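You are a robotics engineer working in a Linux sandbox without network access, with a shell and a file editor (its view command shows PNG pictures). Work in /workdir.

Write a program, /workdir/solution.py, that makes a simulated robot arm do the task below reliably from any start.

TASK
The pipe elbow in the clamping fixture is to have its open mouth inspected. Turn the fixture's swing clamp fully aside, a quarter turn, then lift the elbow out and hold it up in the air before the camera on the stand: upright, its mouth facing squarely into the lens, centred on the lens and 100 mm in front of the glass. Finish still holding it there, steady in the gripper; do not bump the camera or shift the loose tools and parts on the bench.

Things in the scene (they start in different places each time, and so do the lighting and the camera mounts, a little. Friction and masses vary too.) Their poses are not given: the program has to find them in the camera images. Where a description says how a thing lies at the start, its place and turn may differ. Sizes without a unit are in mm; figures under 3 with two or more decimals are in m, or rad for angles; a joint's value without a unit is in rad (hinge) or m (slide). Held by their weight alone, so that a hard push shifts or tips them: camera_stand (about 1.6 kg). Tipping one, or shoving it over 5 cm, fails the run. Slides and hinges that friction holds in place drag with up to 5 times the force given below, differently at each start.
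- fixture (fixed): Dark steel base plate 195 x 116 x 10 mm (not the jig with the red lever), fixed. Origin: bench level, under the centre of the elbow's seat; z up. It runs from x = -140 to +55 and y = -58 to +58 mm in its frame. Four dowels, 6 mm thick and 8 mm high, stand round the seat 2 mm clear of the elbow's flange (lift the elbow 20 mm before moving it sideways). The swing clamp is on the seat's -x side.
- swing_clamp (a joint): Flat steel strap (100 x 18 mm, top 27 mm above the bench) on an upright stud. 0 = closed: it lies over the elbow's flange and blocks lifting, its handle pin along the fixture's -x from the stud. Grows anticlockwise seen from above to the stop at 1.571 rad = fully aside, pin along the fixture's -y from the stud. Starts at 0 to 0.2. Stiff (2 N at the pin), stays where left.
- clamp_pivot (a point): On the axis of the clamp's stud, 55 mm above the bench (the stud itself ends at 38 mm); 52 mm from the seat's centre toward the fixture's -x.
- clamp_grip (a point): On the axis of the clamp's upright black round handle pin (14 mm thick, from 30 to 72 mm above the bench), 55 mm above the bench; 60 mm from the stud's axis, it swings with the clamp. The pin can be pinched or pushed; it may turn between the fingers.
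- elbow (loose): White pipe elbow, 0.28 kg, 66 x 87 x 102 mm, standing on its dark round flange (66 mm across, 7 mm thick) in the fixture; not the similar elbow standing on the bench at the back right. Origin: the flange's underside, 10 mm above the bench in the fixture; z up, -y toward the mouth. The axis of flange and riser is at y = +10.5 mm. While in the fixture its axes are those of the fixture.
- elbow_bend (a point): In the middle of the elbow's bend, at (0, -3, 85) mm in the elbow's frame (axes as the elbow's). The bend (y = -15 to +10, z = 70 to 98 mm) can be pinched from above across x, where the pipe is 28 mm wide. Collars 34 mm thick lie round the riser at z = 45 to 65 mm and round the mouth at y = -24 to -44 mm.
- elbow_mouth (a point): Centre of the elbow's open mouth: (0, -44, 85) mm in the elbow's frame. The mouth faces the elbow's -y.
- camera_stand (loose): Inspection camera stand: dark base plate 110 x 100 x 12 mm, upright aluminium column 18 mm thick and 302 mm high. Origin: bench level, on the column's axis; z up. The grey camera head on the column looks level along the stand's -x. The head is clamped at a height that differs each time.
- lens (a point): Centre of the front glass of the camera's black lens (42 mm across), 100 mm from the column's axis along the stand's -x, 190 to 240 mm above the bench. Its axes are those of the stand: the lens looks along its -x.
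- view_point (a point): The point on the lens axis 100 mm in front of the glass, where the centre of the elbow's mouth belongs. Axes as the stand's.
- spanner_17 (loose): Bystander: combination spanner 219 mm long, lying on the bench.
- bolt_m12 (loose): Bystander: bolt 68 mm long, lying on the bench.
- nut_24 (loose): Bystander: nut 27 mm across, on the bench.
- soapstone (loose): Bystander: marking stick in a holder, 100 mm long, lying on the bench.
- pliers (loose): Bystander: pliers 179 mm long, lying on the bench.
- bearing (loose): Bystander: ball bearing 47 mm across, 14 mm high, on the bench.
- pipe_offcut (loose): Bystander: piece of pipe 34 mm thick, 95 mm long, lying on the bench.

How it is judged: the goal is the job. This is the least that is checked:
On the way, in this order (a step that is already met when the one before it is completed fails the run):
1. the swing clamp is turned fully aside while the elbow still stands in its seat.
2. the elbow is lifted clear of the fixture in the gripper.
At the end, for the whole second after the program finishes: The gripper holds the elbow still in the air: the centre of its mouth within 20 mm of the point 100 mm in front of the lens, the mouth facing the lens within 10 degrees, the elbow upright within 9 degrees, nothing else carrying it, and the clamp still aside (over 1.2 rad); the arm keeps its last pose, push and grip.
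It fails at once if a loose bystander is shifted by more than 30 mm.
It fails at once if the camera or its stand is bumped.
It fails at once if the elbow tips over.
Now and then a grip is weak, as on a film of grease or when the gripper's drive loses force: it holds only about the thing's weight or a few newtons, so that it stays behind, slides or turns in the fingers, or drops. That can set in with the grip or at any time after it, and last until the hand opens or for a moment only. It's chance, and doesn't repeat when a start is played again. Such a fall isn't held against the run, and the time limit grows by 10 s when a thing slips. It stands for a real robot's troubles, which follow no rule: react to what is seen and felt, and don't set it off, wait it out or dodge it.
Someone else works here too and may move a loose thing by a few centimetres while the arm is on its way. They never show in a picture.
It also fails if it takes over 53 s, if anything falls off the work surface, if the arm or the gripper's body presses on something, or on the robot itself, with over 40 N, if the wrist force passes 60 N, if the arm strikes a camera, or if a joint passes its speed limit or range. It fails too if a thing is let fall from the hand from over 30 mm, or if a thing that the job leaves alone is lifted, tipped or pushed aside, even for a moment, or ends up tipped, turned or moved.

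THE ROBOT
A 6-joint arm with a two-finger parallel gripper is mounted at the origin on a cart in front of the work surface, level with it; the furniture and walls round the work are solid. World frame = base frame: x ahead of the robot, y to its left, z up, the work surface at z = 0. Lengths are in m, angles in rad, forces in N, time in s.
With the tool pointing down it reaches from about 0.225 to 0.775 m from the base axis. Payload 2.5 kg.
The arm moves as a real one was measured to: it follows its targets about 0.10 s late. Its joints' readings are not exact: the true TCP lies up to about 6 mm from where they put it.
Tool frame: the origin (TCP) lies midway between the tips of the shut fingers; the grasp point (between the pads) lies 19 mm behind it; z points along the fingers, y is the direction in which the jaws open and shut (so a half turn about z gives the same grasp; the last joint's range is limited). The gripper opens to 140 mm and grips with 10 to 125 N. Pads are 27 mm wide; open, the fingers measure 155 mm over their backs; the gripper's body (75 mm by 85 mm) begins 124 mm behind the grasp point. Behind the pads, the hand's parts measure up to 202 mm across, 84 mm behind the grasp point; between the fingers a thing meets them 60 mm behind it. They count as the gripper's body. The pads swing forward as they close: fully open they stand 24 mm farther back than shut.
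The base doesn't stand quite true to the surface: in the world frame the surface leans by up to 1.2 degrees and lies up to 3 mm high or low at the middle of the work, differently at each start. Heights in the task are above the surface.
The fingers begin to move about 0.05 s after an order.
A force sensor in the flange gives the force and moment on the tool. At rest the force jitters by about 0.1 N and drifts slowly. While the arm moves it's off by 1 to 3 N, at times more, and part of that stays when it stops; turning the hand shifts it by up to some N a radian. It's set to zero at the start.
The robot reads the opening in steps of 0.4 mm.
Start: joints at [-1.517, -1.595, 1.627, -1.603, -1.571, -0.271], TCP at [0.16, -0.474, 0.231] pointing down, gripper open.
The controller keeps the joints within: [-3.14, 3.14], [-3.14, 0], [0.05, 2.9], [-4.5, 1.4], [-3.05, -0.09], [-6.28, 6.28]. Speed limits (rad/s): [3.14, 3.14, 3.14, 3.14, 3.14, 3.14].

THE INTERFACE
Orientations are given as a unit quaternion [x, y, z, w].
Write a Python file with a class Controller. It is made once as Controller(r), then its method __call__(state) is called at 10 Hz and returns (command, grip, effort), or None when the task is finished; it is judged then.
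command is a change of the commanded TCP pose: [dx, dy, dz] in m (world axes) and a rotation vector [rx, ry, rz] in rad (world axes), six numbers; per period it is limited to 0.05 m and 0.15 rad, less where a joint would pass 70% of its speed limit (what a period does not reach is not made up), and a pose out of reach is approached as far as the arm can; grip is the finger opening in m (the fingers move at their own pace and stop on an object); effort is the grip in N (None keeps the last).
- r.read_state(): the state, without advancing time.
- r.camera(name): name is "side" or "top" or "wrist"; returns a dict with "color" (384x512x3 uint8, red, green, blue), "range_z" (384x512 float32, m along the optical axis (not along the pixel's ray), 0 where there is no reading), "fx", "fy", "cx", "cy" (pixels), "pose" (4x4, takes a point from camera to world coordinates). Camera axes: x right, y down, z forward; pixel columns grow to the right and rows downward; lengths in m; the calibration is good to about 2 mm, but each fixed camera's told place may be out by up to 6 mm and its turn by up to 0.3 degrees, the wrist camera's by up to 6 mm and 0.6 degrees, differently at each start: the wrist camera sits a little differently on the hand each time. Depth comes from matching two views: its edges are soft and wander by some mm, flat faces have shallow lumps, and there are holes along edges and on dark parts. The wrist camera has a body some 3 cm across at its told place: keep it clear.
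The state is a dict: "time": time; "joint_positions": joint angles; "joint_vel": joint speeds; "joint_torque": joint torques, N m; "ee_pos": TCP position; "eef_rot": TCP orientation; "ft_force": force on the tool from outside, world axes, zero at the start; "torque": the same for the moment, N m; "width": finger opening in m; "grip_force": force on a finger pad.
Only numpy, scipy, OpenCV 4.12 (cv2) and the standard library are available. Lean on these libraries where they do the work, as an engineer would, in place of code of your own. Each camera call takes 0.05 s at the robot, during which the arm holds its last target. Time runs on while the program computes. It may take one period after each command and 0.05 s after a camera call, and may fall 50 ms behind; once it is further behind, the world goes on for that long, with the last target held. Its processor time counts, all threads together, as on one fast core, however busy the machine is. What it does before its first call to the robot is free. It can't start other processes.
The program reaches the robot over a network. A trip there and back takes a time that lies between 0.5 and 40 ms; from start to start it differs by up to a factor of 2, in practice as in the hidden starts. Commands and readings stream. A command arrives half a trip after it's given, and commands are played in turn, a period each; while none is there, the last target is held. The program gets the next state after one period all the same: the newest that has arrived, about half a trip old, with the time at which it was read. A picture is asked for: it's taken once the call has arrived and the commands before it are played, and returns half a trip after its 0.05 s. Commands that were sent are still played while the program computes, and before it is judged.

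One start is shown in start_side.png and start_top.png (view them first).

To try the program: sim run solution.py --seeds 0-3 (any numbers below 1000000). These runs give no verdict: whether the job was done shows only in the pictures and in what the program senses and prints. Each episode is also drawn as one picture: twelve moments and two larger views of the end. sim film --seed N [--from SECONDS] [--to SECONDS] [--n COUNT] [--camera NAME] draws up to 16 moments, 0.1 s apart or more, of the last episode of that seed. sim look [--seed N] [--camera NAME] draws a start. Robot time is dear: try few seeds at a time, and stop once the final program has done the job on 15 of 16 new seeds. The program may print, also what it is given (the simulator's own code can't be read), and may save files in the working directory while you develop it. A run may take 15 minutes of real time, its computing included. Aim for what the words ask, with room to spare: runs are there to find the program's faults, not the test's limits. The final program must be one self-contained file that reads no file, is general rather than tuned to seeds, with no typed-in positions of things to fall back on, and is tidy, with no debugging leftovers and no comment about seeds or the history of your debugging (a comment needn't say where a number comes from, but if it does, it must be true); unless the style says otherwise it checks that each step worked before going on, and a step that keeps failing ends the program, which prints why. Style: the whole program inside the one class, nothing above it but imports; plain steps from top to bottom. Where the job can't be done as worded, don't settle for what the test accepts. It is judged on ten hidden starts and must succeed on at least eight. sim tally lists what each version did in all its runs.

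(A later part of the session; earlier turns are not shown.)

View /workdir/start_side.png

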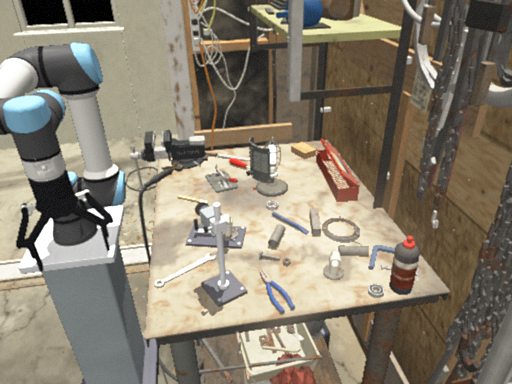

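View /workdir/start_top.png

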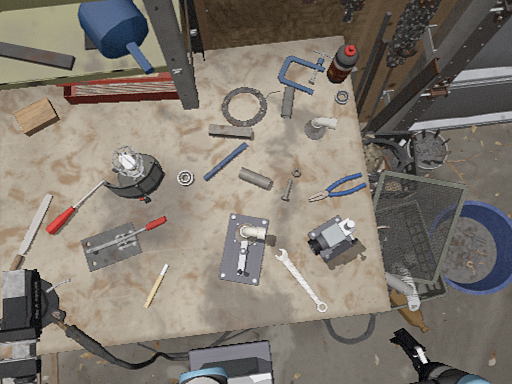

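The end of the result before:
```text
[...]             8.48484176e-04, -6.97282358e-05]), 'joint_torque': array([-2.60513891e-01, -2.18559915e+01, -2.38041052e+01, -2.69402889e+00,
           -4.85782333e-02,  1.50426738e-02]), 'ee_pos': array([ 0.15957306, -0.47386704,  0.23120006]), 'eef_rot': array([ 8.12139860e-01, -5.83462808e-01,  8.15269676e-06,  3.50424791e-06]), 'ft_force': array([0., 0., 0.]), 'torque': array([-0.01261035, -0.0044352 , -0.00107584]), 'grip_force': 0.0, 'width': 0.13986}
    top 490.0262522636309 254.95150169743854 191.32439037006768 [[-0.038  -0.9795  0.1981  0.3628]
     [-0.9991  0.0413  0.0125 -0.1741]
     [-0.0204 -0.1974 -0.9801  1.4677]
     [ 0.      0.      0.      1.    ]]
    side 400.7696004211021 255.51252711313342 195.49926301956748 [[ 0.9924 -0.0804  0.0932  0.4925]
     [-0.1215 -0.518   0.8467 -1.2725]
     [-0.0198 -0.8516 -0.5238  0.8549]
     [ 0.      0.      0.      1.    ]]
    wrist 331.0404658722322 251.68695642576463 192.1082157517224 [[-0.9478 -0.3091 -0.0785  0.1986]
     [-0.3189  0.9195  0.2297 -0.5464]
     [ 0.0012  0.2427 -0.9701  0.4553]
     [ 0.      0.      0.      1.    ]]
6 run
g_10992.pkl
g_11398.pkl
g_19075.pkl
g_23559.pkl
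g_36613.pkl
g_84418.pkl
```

```bash
cd /workdir; cat > viz.py <<'E'
import numpy as np, cv2, pickle
def cloud(c):
    z=c['range_z'];v,u=np.mgrid[:384,:512]
    p=np.stack([(u-c['cx'])/c['fx']*z,(v-c['cy'])/c['fy']*z,z],-1)
    return p@c['pose'][:3,:3].T+c['pose'][:3,3], z>0
def hcol(c,lo=-0.02,hi=0.32):
    P,ok=cloud(c)
    h=cv2.applyColorMap(np.uint8(np.clip((P[...,2]-lo)/(hi-lo),0,1)*255),cv2.COLORMAP_TURBO);h[~ok]=0
    return h
keys=['36613','19075','23559','11398','84418','10992']
E
python3 -c "
from viz import *
R=[];S=[]
for k in keys:
    d=pickle.load(open('d/g_%s.pkl'%k,'rb'))
    c=d['top'];f=lambda a:cv2.resize(a[150:340,150:420],None,fx=2,fy=2,interpolation=cv2.INTER_CUBIC)
    R.append(np.vstack([f(c['color'][...,::-1]),f(hcol(c))]))
    c=d['side'];f=lambda a:cv2.resize(a[150:340,120:390],None,fx=2,fy=2,interpolation=cv2.INTER_CUBIC)
    S.append(np.vstack([f(c['color'][...,::-1]),f(hcol(c))]))
cv2.imwrite('a.png',np.vstack([np.hstack(R[:3]),np.hstack(R[3:])]))
cv2.imwrite('b.png',np.vstack([np.hstack(S[:3]),np.hstack(S[3:])]))
"
```

View /workdir/a.png

View /workdir/b.png

View /workdir/pics/look_5.png

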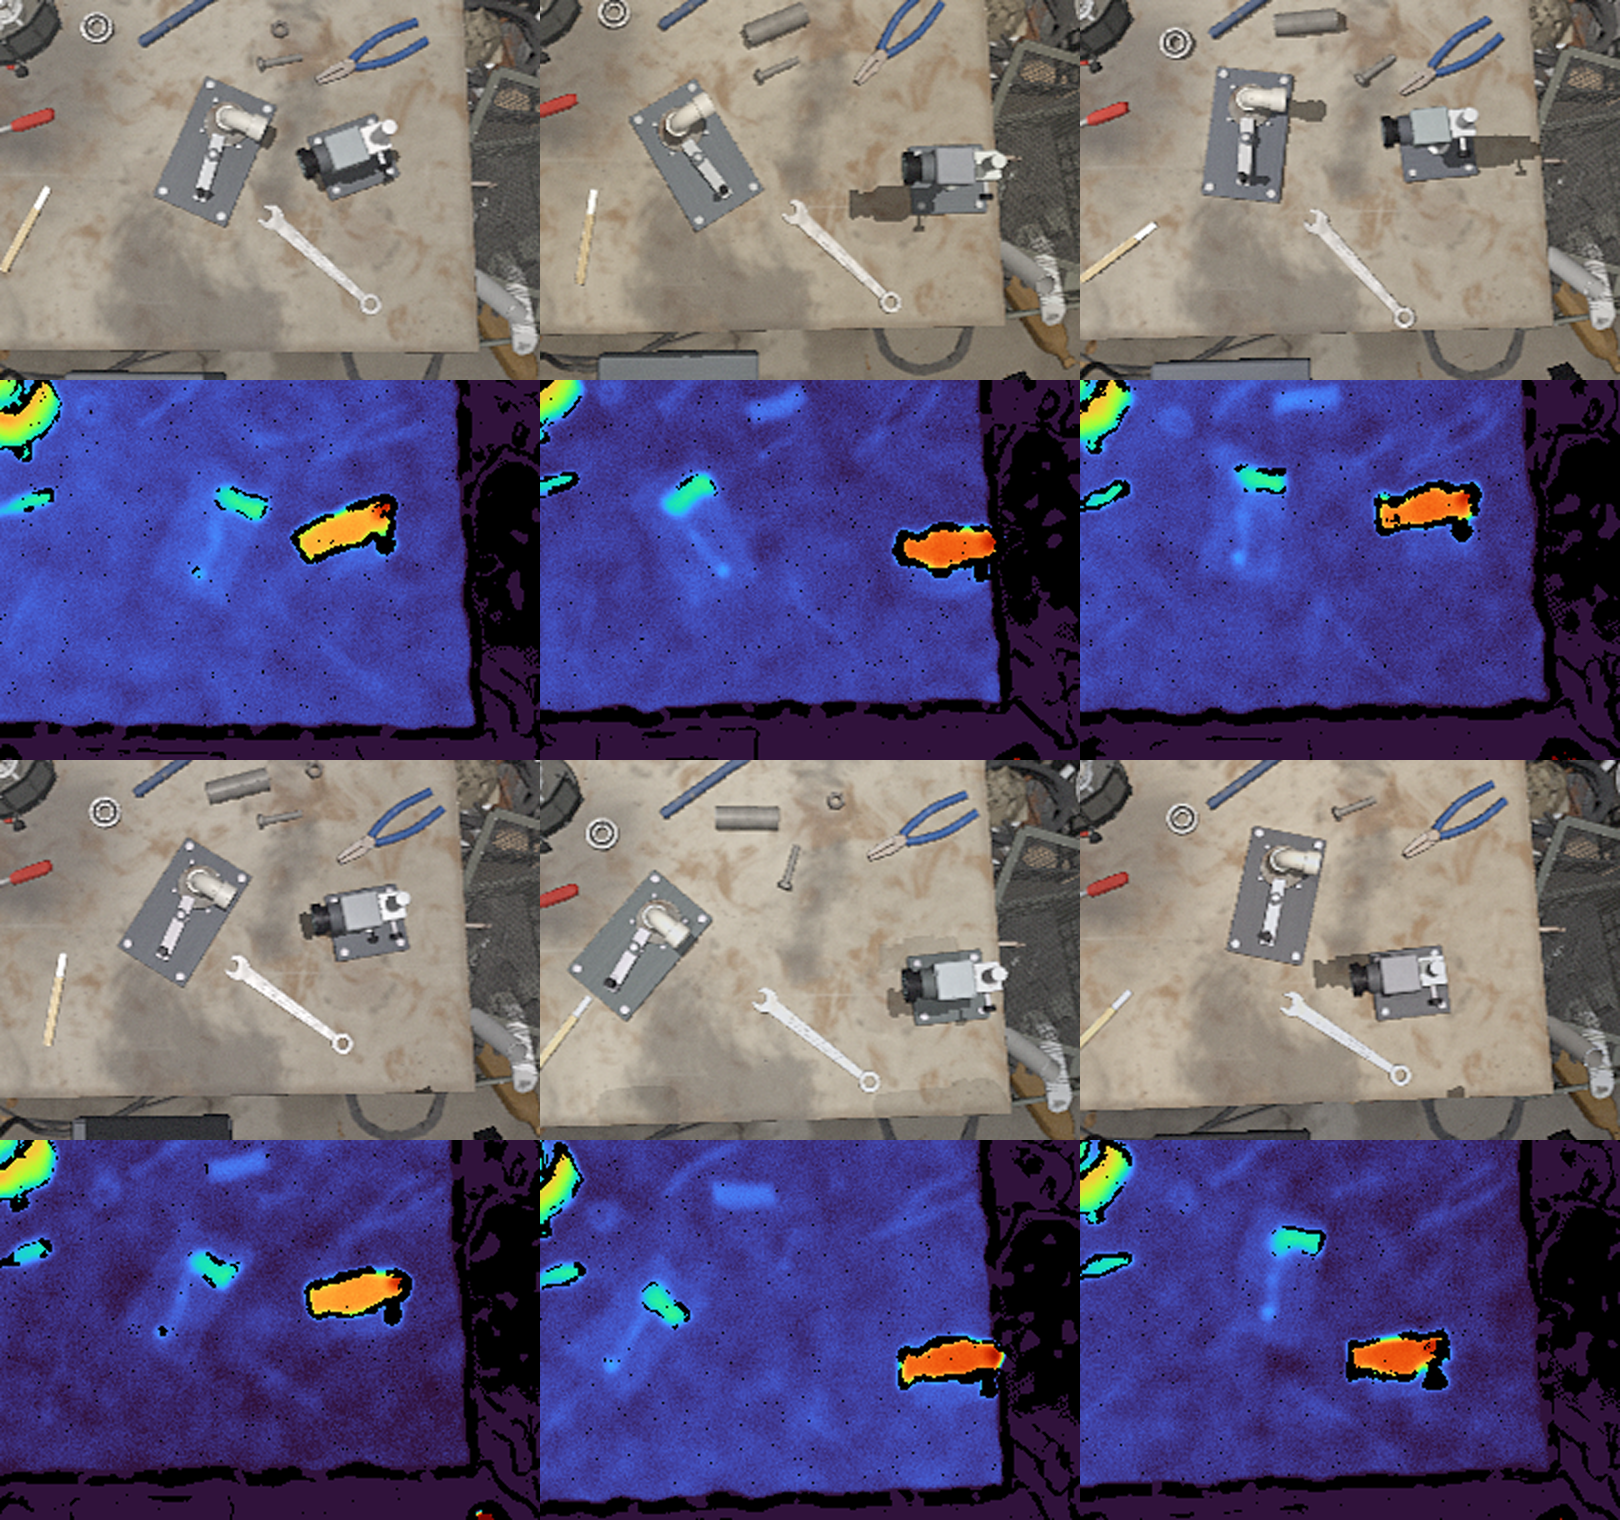

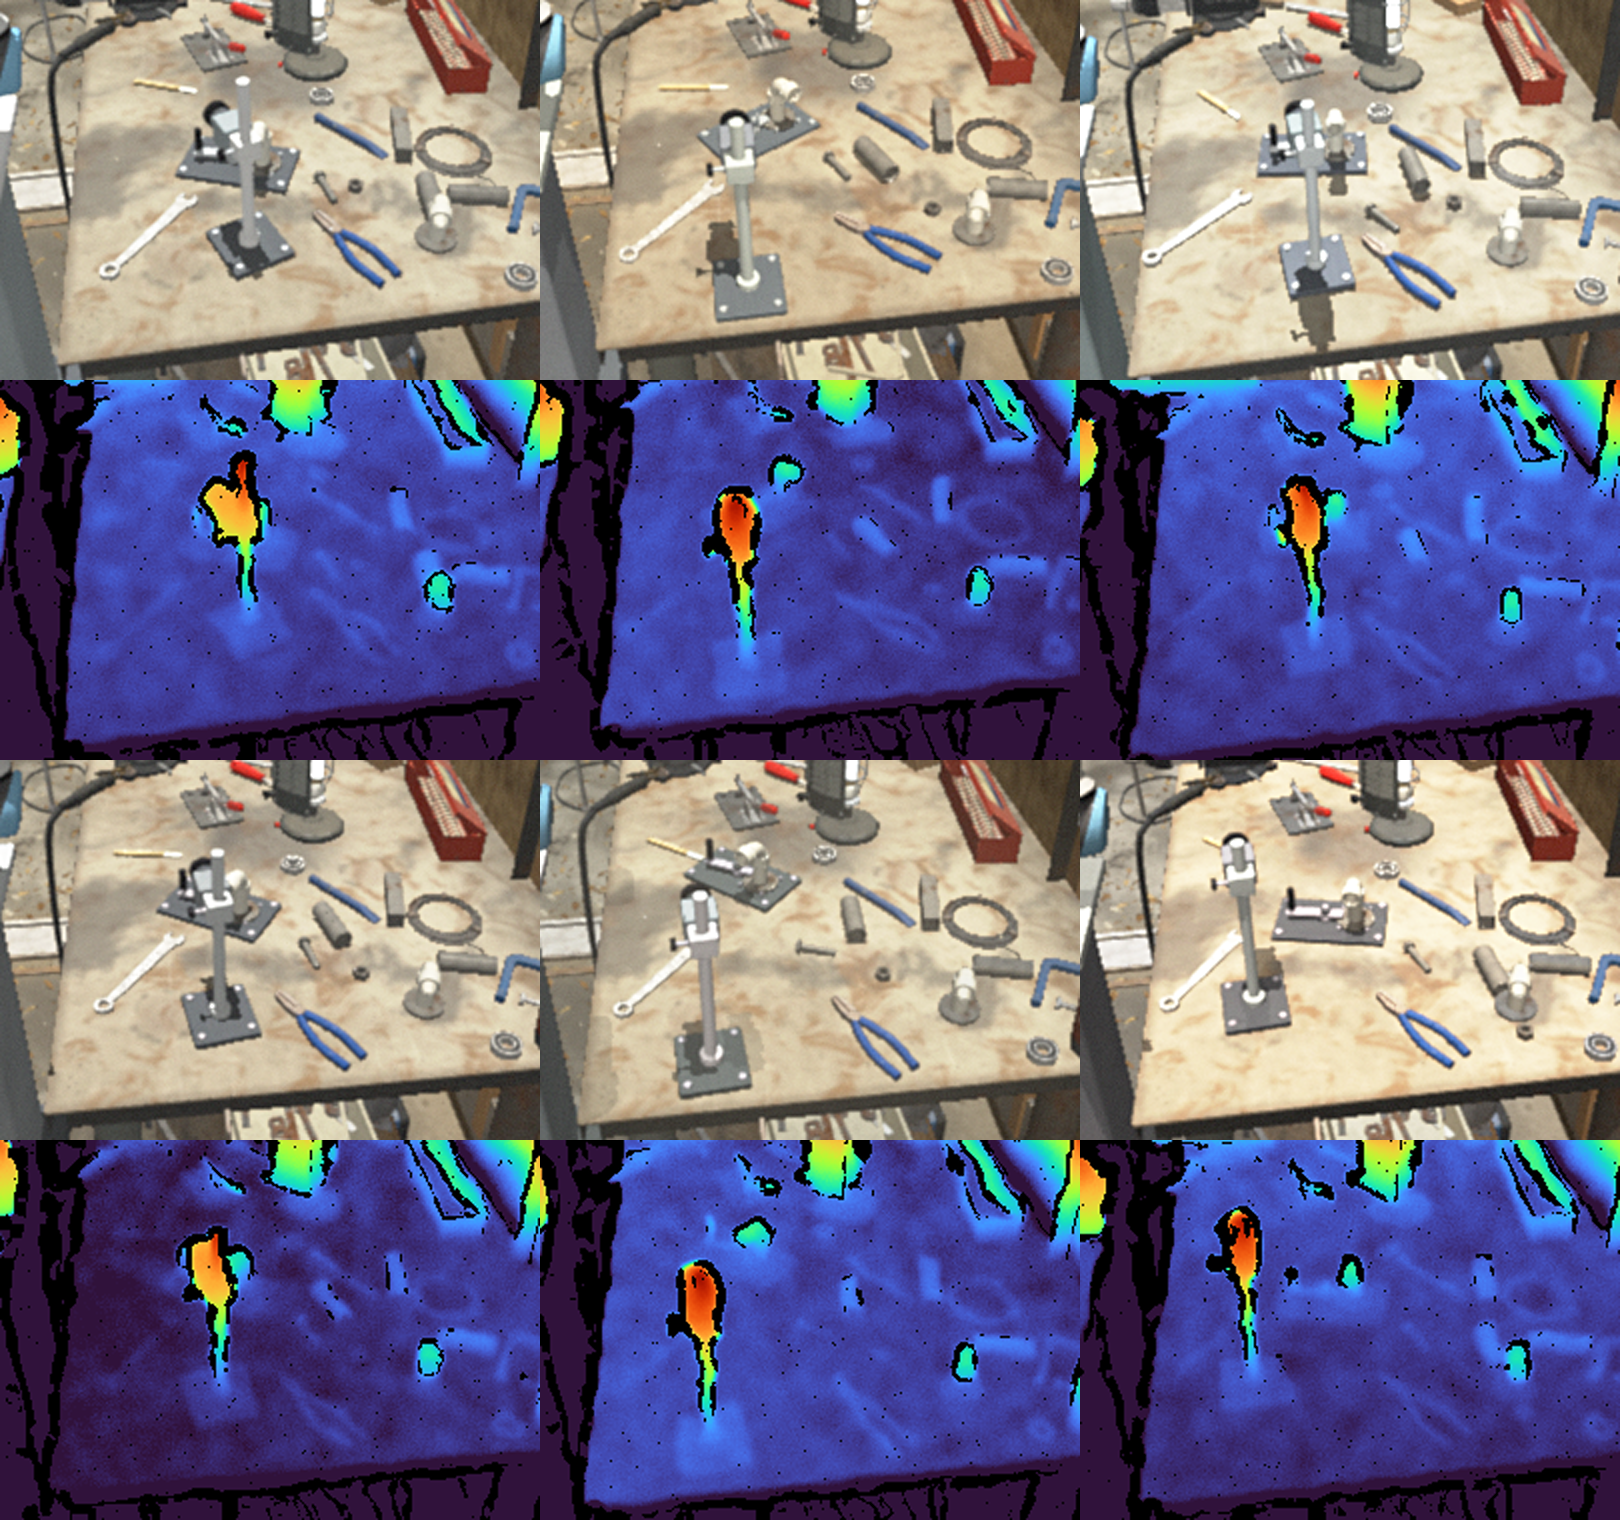

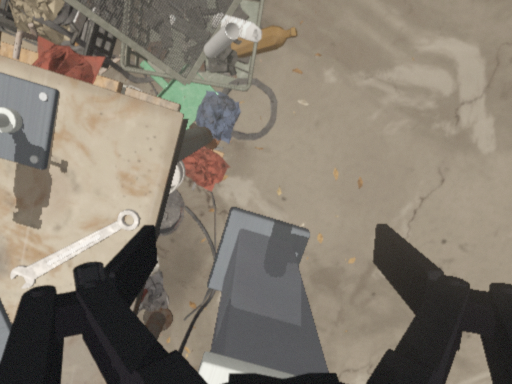

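```bash
cd /workdir; cat > coarse.py <<'E'
from viz import *
from scipy import ndimage as ni
for k in keys:
    d=pickle.load(open('d/g_%s.pkl'%k,'rb'))
    c=d['top'];P,ok=cloud(c)
    print(k)
    for lo,hi in((0.06,0.14),(0.17,0.33)):
        m=ok&(P[...,2]>lo)&(P[...,2]<hi)&(P[...,0]>0.25)&(P[...,0]<0.9)&(abs(P[...,1])<0.7)
        L,n=ni.label(m)
        for i in range(1,n+1):
            q=P[L==i]
            if len(q)>40: print('  ',lo,len(q),q.mean(0).round(3),q.min(0).round(3),q.max(0).round(3),c['color'][L==i].mean(0).round())
E
python3 coarse.py
python3 -c "
from viz import *
R=[]
for k in keys:
    d=pickle.load(open('d/g_%s.pkl'%k,'rb'));c=d['wrist']
    z=cv2.applyColorMap(np.uint8(np.clip((c['range_z']-0.1)/0.2,0,1)*255),cv2.COLORMAP_TURBO);z[c['range_z']==0]=0
    R.append(np.vstack([c['color'][...,::-1],z]))
cv2.imwrite('a.png',np.vstack([np.hstack(R[:3]),np.hstack(R[3:])]))
"
```

View /workdir/a.png

```text
36613
   0.06 196 [ 0.834 -0.399  0.085] [ 0.822 -0.43   0.06 ] [ 0.857 -0.366  0.106] [179. 175. 167.]
   0.06 141 [0.793 0.204 0.103] [0.763 0.169 0.062] [0.825 0.232 0.139] [183. 178. 171.]
   0.06 188 [0.743 0.156 0.105] [0.71  0.129 0.061] [0.77  0.197 0.14 ] [166. 164. 160.]
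   0.06 261 [0.696 0.126 0.11 ] [0.675 0.079 0.061] [0.748 0.215 0.14 ] [69. 68. 66.]
   0.06 223 [ 0.594 -0.183  0.094] [ 0.573 -0.22   0.061] [ 0.622 -0.152  0.119] [200. 196. 188.]
   0.06 121 [0.595 0.118 0.086] [0.584 0.086 0.062] [0.609 0.16  0.112] [174.  81.  73.]
   0.06 1961 [0.428 0.485 0.111] [0.337 0.431 0.06 ] [0.511 0.564 0.14 ] [95. 93. 92.]
   0.06 281 [0.297 0.489 0.097] [0.277 0.448 0.061] [0.316 0.529 0.14 ] [167. 164. 160.]
   0.17 86 [0.762 0.151 0.186] [0.746 0.138 0.17 ] [0.786 0.169 0.211] [240. 239. 240.]
   0.17 322 [0.694 0.122 0.194] [0.677 0.077 0.171] [0.739 0.198 0.223] [76. 76. 73.]
   0.17 597 [ 0.542 -0.31   0.211] [ 0.51  -0.372  0.17 ] [ 0.578 -0.258  0.29 ] [148. 150. 152.]
19075
   0.06 186 [ 0.825 -0.399  0.082] [ 0.806 -0.43   0.061] [ 0.844 -0.368  0.097] [177. 170. 157.]
   0.06 164 [0.74  0.161 0.099] [0.725 0.14  0.06 ] [0.777 0.186 0.14 ] [168. 163. 154.]
   0.06 310 [0.693 0.131 0.103] [0.659 0.085 0.06 ] [0.764 0.231 0.14 ] [70. 68. 64.]
   0.06 253 [ 0.575 -0.07   0.09 ] [ 0.551 -0.103  0.06 ] [ 0.606 -0.034  0.112] [196. 189. 175.]
   0.06 88 [0.593 0.127 0.083] [0.584 0.095 0.061] [0.605 0.162 0.1  ] [174.  83.  74.]
   0.06 2376 [0.402 0.49  0.105] [0.265 0.431 0.06 ] [0.51  0.547 0.14 ] [105. 102.  97.]
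   0.17 83 [0.755 0.167 0.186] [0.744 0.157 0.17 ] [0.771 0.183 0.202] [237. 239. 240.]
   0.17 311 [0.691 0.136 0.188] [0.666 0.085 0.17 ] [0.747 0.215 0.208] [74. 73. 68.]
   0.17 616 [ 0.485 -0.398  0.243] [ 0.462 -0.464  0.173] [ 0.51  -0.345  0.291] [132. 133. 133.]
23559
   0.06 216 [ 0.836 -0.403  0.086] [ 0.819 -0.441  0.06 ] [ 0.862 -0.371  0.108] [189. 185. 175.]
   0.06 63 [0.771 0.208 0.106] [0.75  0.192 0.063] [0.791 0.23  0.139] [158. 155. 151.]
   0.06 144 [0.748 0.152 0.105] [0.729 0.128 0.061] [0.774 0.182 0.14 ] [165. 163. 160.]
   0.06 247 [0.696 0.122 0.106] [0.666 0.079 0.06 ] [0.751 0.19  0.14 ] [59. 57. 55.]
   0.06 184 [ 0.611 -0.108  0.094] [ 0.596 -0.143  0.06 ] [ 0.636 -0.075  0.116] [206. 201. 192.]
   0.06 81 [0.595 0.116 0.089] [0.584 0.09  0.062] [0.611 0.145 0.108] [177.  74.  65.]
   0.06 1875 [0.429 0.485 0.11 ] [0.353 0.435 0.06 ] [0.521 0.559 0.14 ] [93. 92. 92.]
   0.06 307 [0.302 0.488 0.102] [0.279 0.446 0.06 ] [0.33  0.533 0.14 ] [164. 161. 159.]
   0.17 98 [0.761 0.154 0.194] [0.75  0.142 0.171] [0.781 0.174 0.214] [235. 235. 235.]
   0.17 289 [0.695 0.13  0.193] [0.676 0.081 0.17 ] [0.736 0.205 0.223] [70. 69. 66.]
   0.17 543 [ 0.542 -0.326  0.237] [ 0.522 -0.388  0.173] [ 0.572 -0.27   0.289] [150. 154. 154.]
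11398
   0.06 214 [ 0.832 -0.411  0.082] [ 0.812 -0.449  0.06 ] [ 0.854 -0.377  0.101] [180. 176. 170.]
   0.06 225 [0.743 0.157 0.104] [0.724 0.128 0.062] [0.8   0.206 0.14 ] [166. 164. 162.]
   0.06 204 [0.692 0.105 0.108] [0.669 0.072 0.061] [0.742 0.161 0.14 ] [63. 62. 62.]
   0.06 94 [0.592 0.109 0.078] [0.582 0.084 0.06 ] [0.607 0.132 0.097] [171.  69.  62.]
   0.06 195 [ 0.563 -0.155  0.087] [ 0.541 -0.185  0.06 ] [ 0.591 -0.125  0.106] [196. 192. 185.]
   0.06 2826 [0.378 0.481 0.103] [0.25  0.427 0.06 ] [0.51  0.549 0.139] [95. 93. 93.]
   0.17 68 [0.752 0.155 0.186] [0.742 0.146 0.17 ] [0.769 0.168 0.204] [244. 243. 245.]
   0.17 258 [0.693 0.106 0.188] [0.667 0.071 0.17 ] [0.741 0.163 0.21 ] [70. 70. 69.]
   0.17 620 [ 0.509 -0.334  0.218] [ 0.489 -0.396  0.17 ] [ 0.54  -0.282  0.283] [140. 141. 145.]
84418
   0.06 182 [ 0.827 -0.403  0.082] [ 0.811 -0.436  0.06 ] [ 0.847 -0.376  0.102] [181. 179. 172.]
   0.06 165 [0.747 0.145 0.105] [0.716 0.132 0.065] [0.794 0.17  0.139] [157. 157. 156.]
   0.06 254 [0.688 0.121 0.107] [0.665 0.083 0.061] [0.741 0.18  0.14 ] [66. 64. 62.]
   0.06 125 [0.59  0.11  0.086] [0.581 0.081 0.061] [0.605 0.144 0.109] [170.  67.  60.]
   0.06 224 [ 0.545 -0.037  0.09 ] [ 0.519 -0.065  0.06 ] [ 0.576 -0.009  0.113] [205. 203. 197.]
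   0.06 2036 [0.423 0.486 0.103] [0.338 0.43  0.06 ] [0.512 0.547 0.14 ] [82. 82. 83.]
   0.06 500 [0.295 0.477 0.107] [0.251 0.43  0.061] [0.335 0.538 0.14 ] [120. 119. 119.]
   0.17 77 [0.754 0.158 0.186] [0.743 0.148 0.17 ] [0.774 0.176 0.202] [214. 216. 218.]
   0.17 276 [0.687 0.131 0.186] [0.667 0.081 0.17 ] [0.734 0.211 0.208] [72. 72. 70.]
   0.17 641 [ 0.45  -0.398  0.246] [ 0.428 -0.474  0.174] [ 0.475 -0.344  0.301] [155. 158. 161.]
10992
   0.06 176 [ 0.829 -0.406  0.078] [ 0.816 -0.439  0.06 ] [ 0.853 -0.375  0.099] [169. 166. 159.]
   0.06 50 [0.811 0.169 0.107] [0.791 0.143 0.083] [0.83  0.183 0.137] [151. 147. 140.]
   0.06 118 [0.74  0.156 0.101] [0.726 0.129 0.06 ] [0.765 0.194 0.14 ] [150. 149. 148.]
   0.06 274 [0.691 0.121 0.106] [0.659 0.076 0.06 ] [0.742 0.207 0.14 ] [61. 59. 57.]
   0.06 214 [ 0.616 -0.162  0.088] [ 0.602 -0.196  0.06 ] [ 0.639 -0.132  0.109] [194. 190. 181.]
   0.06 103 [0.593 0.112 0.085] [0.584 0.08  0.062] [0.605 0.142 0.104] [166.  66.  59.]
   0.06 1723 [0.431 0.486 0.107] [0.35  0.445 0.06 ] [0.513 0.55  0.14 ] [82. 81. 84.]
   0.06 464 [0.302 0.471 0.106] [0.251 0.426 0.06 ] [0.352 0.528 0.14 ] [110. 109. 110.]
   0.17 81 [0.762 0.16  0.187] [0.752 0.148 0.17 ] [0.778 0.177 0.202] [197. 198. 201.]
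   0.17 324 [0.691 0.13  0.189] [0.671 0.079 0.17 ] [0.738 0.212 0.212] [67. 66. 64.]
   0.17 561 [ 0.438 -0.281  0.246] [ 0.417 -0.346  0.171] [ 0.464 -0.231  0.291] [145. 143. 147.]
```

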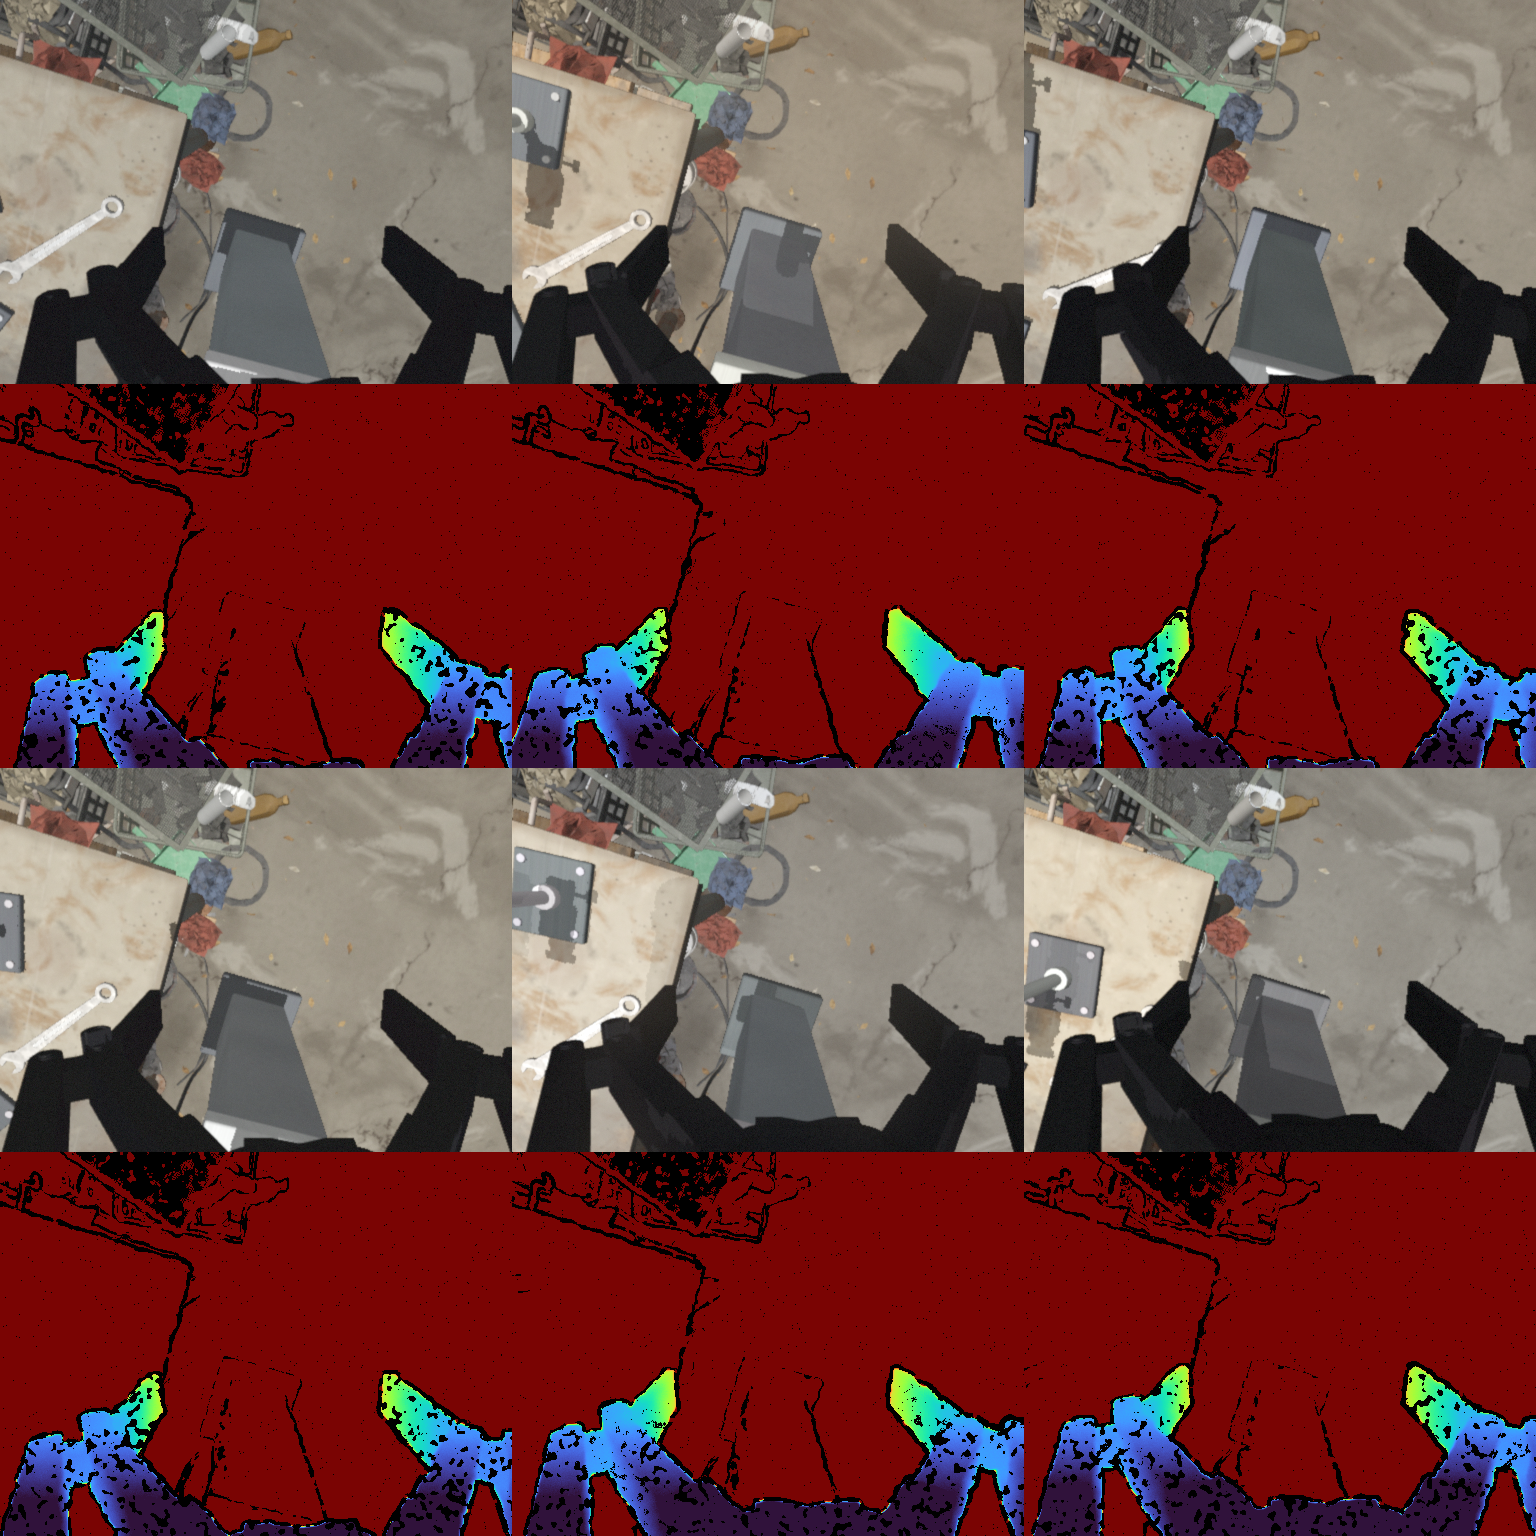

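```bash
cd /workdir; cat > explore.py <<'E'
import numpy as np, pickle, cv2
from scipy import ndimage as ni
from scipy.spatial.transform import Rotation as Rot
class Controller:
    def __init__(s,r):
        s.r=r; s.g=s.steps(); s.grip=0.14; s.eff=40; s.log={}
    def __call__(s,st):
        s.st=st
        c=next(s.g,None)
        return None if c is None else (c,s.grip,s.eff)
    def move(s,p,R,v=0.3,w=1.0):
        dp=np.array(p)-s.p; dr=(R*s.R.inv()).as_rotvec()
        n=int(np.ceil(max(np.linalg.norm(dp)/v,np.linalg.norm(dr)/w,0.3)*15.7))
        for f in np.diff(0.5-0.5*np.cos(np.linspace(0,np.pi,n+1))): yield np.r_[dp,dr]*f
        s.p=np.array(p);s.R=R
        for i in range(4): yield np.zeros(6)
    def snap(s,n):
        s.log[n]={k:s.r.camera(k) for k in('wrist','side','top')}; s.log[n]['st']=s.r.read_state()
        print(n,s.st['time'],(s.st['ee_pos']-s.p).round(4),s.st['joint_positions'].round(2),s.st['ft_force'].round(1),s.st['width'])
    def hand(s,yaw,lean=0):
        return Rot.from_euler('z',yaw)*Rot.from_euler('y',-lean)*Rot.from_euler('x',np.pi)
    def steps(s):
        s.p=s.st['ee_pos'];s.R=Rot.from_quat(s.st['eef_rot'])
        s.snap('0')
        c=s.log['0']['top'];z=c['range_z'];v,u=np.mgrid[:384,:512]
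        P=np.stack([(u-c['cx'])/c['fx']*z,(v-c['cy'])/c['fy']*z,z],-1)@c['pose'][:3,:3].T+c['pose'][:3,3]
        m=(z>0)&(P[...,0]>.35)&(P[...,0]<.7)&(P[...,1]<.05)&(P[...,1]>-.55)
        head=np.median(P[m&(P[...,2]>.18)&(P[...,2]<.33)],0)
        el=np.median(P[m&(P[...,2]>.08)&(P[...,2]<.12)&(c['color'].min(-1)>150)&(P[...,1]>head[1]+.09)],0)
        print(head,el)
        yield from s.move([.22,-.42,.38],s.hand(-np.pi/2))
        yield from s.move([head[0],head[1]+.06,.37],s.hand(-np.pi/2))
        s.snap('A')
        s.grip=0
        yield from s.move([el[0]-.04,el[1]+.04,.33],s.hand(-np.pi/2,.3))
        yield from s.move([el[0]-.04,el[1]+.04,.17],s.hand(-np.pi/2,.3))
        s.snap('B')
        s.grip=0.07
        yield from s.move([el[0],el[1]+.02,.15],s.hand(-np.pi/2,.4))
        s.snap('C')
        s.grip=0.028
        yield from s.move([head[0],head[1]+.2,.3],s.hand(-np.pi/2,.4))
        s.snap('D')
        yield from s.move([head[0],head[1]+.2,head[2]-.04],s.hand(-np.pi/2,.4))
        s.snap('E')
        k='%.0f_%.0f'%(head[0]*1000,-head[1]*1000)
        pickle.dump(s.log,open('/workdir/d/e_%s.pkl'%k,'wb'));print(k)
E
sim run explore.py --seeds 0-2; python3 -c "
from viz import *
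import glob
for j,f in enumerate(sorted(glob.glob('d/e_*'))):
    d=pickle.load(open(f,'rb'));R=[]
    for n in 'ABCDE':
        c=d[n]['wrist'];R.append(np.vstack([c['color'][...,::-1],hcol(c)]))
    R.append(np.vstack([d['B']['side']['color'][...,::-1],d['E']['top']['color'][...,::-1]]))
    cv2.imwrite('e%d.png'%j,np.vstack([np.hstack(R[:3]),np.hstack(R[3:])]))
"
```

View /workdir/e0.png

View /workdir/e1.png

```text
seed 0: ran (12.22 s)
  peaks (forces smoothed over 0.04 s; joint_speed as a share of its limit): {'wrist_N': 2.15, 'joint_speed': 0.27}
  printed:
    0 0.0 [0. 0. 0.] [-1.52 -1.59  1.63 -1.6  -1.57 -0.27] [0. 0. 0.] 0.13986
    [ 0.54436353 -0.3138329   0.21312149] [ 0.59301607 -0.18488784  0.10190198]
    A 3.9417 [ 0. -0. -0.] [-0.66 -1.28  0.91 -1.2  -1.57  0.91] [ 2.  -1.  -0.5] 0.13986
    B 6.5917 [0. 0. 0.] [-0.32 -1.43  1.68 -1.91 -1.85  1.23] [ 2.6 -1.2 -1.7] 0.0
    C 7.75 [-0.  0. -0.] [-0.28 -1.32  1.63 -2.   -1.95  1.27] [ 2.4 -1.2 -2.9] 0.06993
    D 9.3 [0. 0. 0.] [-0.21 -1.48  1.43 -1.6  -1.96  1.34] [ 2.5 -2.1 -3.2] 0.027972
    E 10.6583 [-0. -0. -0.] [-0.21 -1.45  1.72 -1.93 -1.96  1.34] [ 2.7 -1.6 -2.5] 0.027972
    544_314
seed 1: ran (12.94 s)
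  peaks (forces smoothed over 0.04 s; joint_speed as a share of its limit): {'wrist_N': 1.97, 'joint_speed': 0.25}
  printed:
    0 0.0 [0. 0. 0.] [-1.52 -1.59  1.63 -1.6  -1.57 -0.27] [0. 0. 0.] 0.13986
    [ 0.48466511 -0.39446544  0.24618581] [ 0.57798419 -0.07259634  0.09673812]
    A 3.45 [ 0.  0. -0.] [-0.83 -1.32  0.95 -1.21 -1.57  0.74] [-2.1 -0.6  0. ] 0.13986
    B 7.125 [-0.  0. -0.] [-0.12 -1.47  1.7  -1.84 -1.87  1.44] [-1.3  0.9  2.1] 0.0
    C 8.3 [-0.  0. -0.] [-0.09 -1.35  1.65 -1.91 -1.97  1.47] [-2.   1.7  2.2] 0.06993
    D 10.175 [-0. -0.  0.] [-0.4  -1.62  1.59 -1.7  -1.94  1.14] [-1.5  1.6  1.5] 0.027972
    E 11.35 [-0.  0. -0.] [-0.4  -1.6   1.81 -1.94 -1.94  1.14] [-1.5  1.2  2. ] 0.027972
    485_394
seed 2: ran (12.44 s)
  peaks (forces smoothed over 0.04 s; joint_speed as a share of its limit): {'wrist_N': 1.58, 'joint_speed': 0.25}
  printed:
    0 0.0 [0. 0. 0.] [-1.52 -1.59  1.63 -1.6  -1.57 -0.27] [0. 0. 0.] 0.13986
    [ 0.54214812 -0.32677342  0.23891195] [ 0.60932151 -0.11231985  0.09984747]
    A 3.8417 [ 0. -0. -0.] [-0.68 -1.27  0.89 -1.19 -1.57  0.89] [-0.8 -0.9  0.4] 0.13986
    B 6.9 [-0.  0. -0.] [-0.19 -1.4   1.63 -1.86 -1.87  1.38] [-0.3 -0.3  0.7] 0.0
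    C 8.0583 [-0.  0. -0.] [-0.15 -1.28  1.57 -1.92 -1.97  1.4 ] [-0.8 -0.2  0.7] 0.06993
    D 9.6083 [-0. -0.  0.] [-0.24 -1.49  1.44 -1.62 -1.96  1.31] [-0.3 -0.   0.4] 0.027972
    E 10.8667 [-0. -0. -0.] [-0.24 -1.47  1.68 -1.88 -1.96  1.31] [-0.2 -0.1  0.8] 0.027972
    542_327
seed 0 drawn, picture: /workdir/pics/film_9_0.png
seed 1 drawn, picture: /workdir/pics/film_9_1.png
seed 2 drawn, picture: /workdir/pics/film_9_2.png
3 run
```

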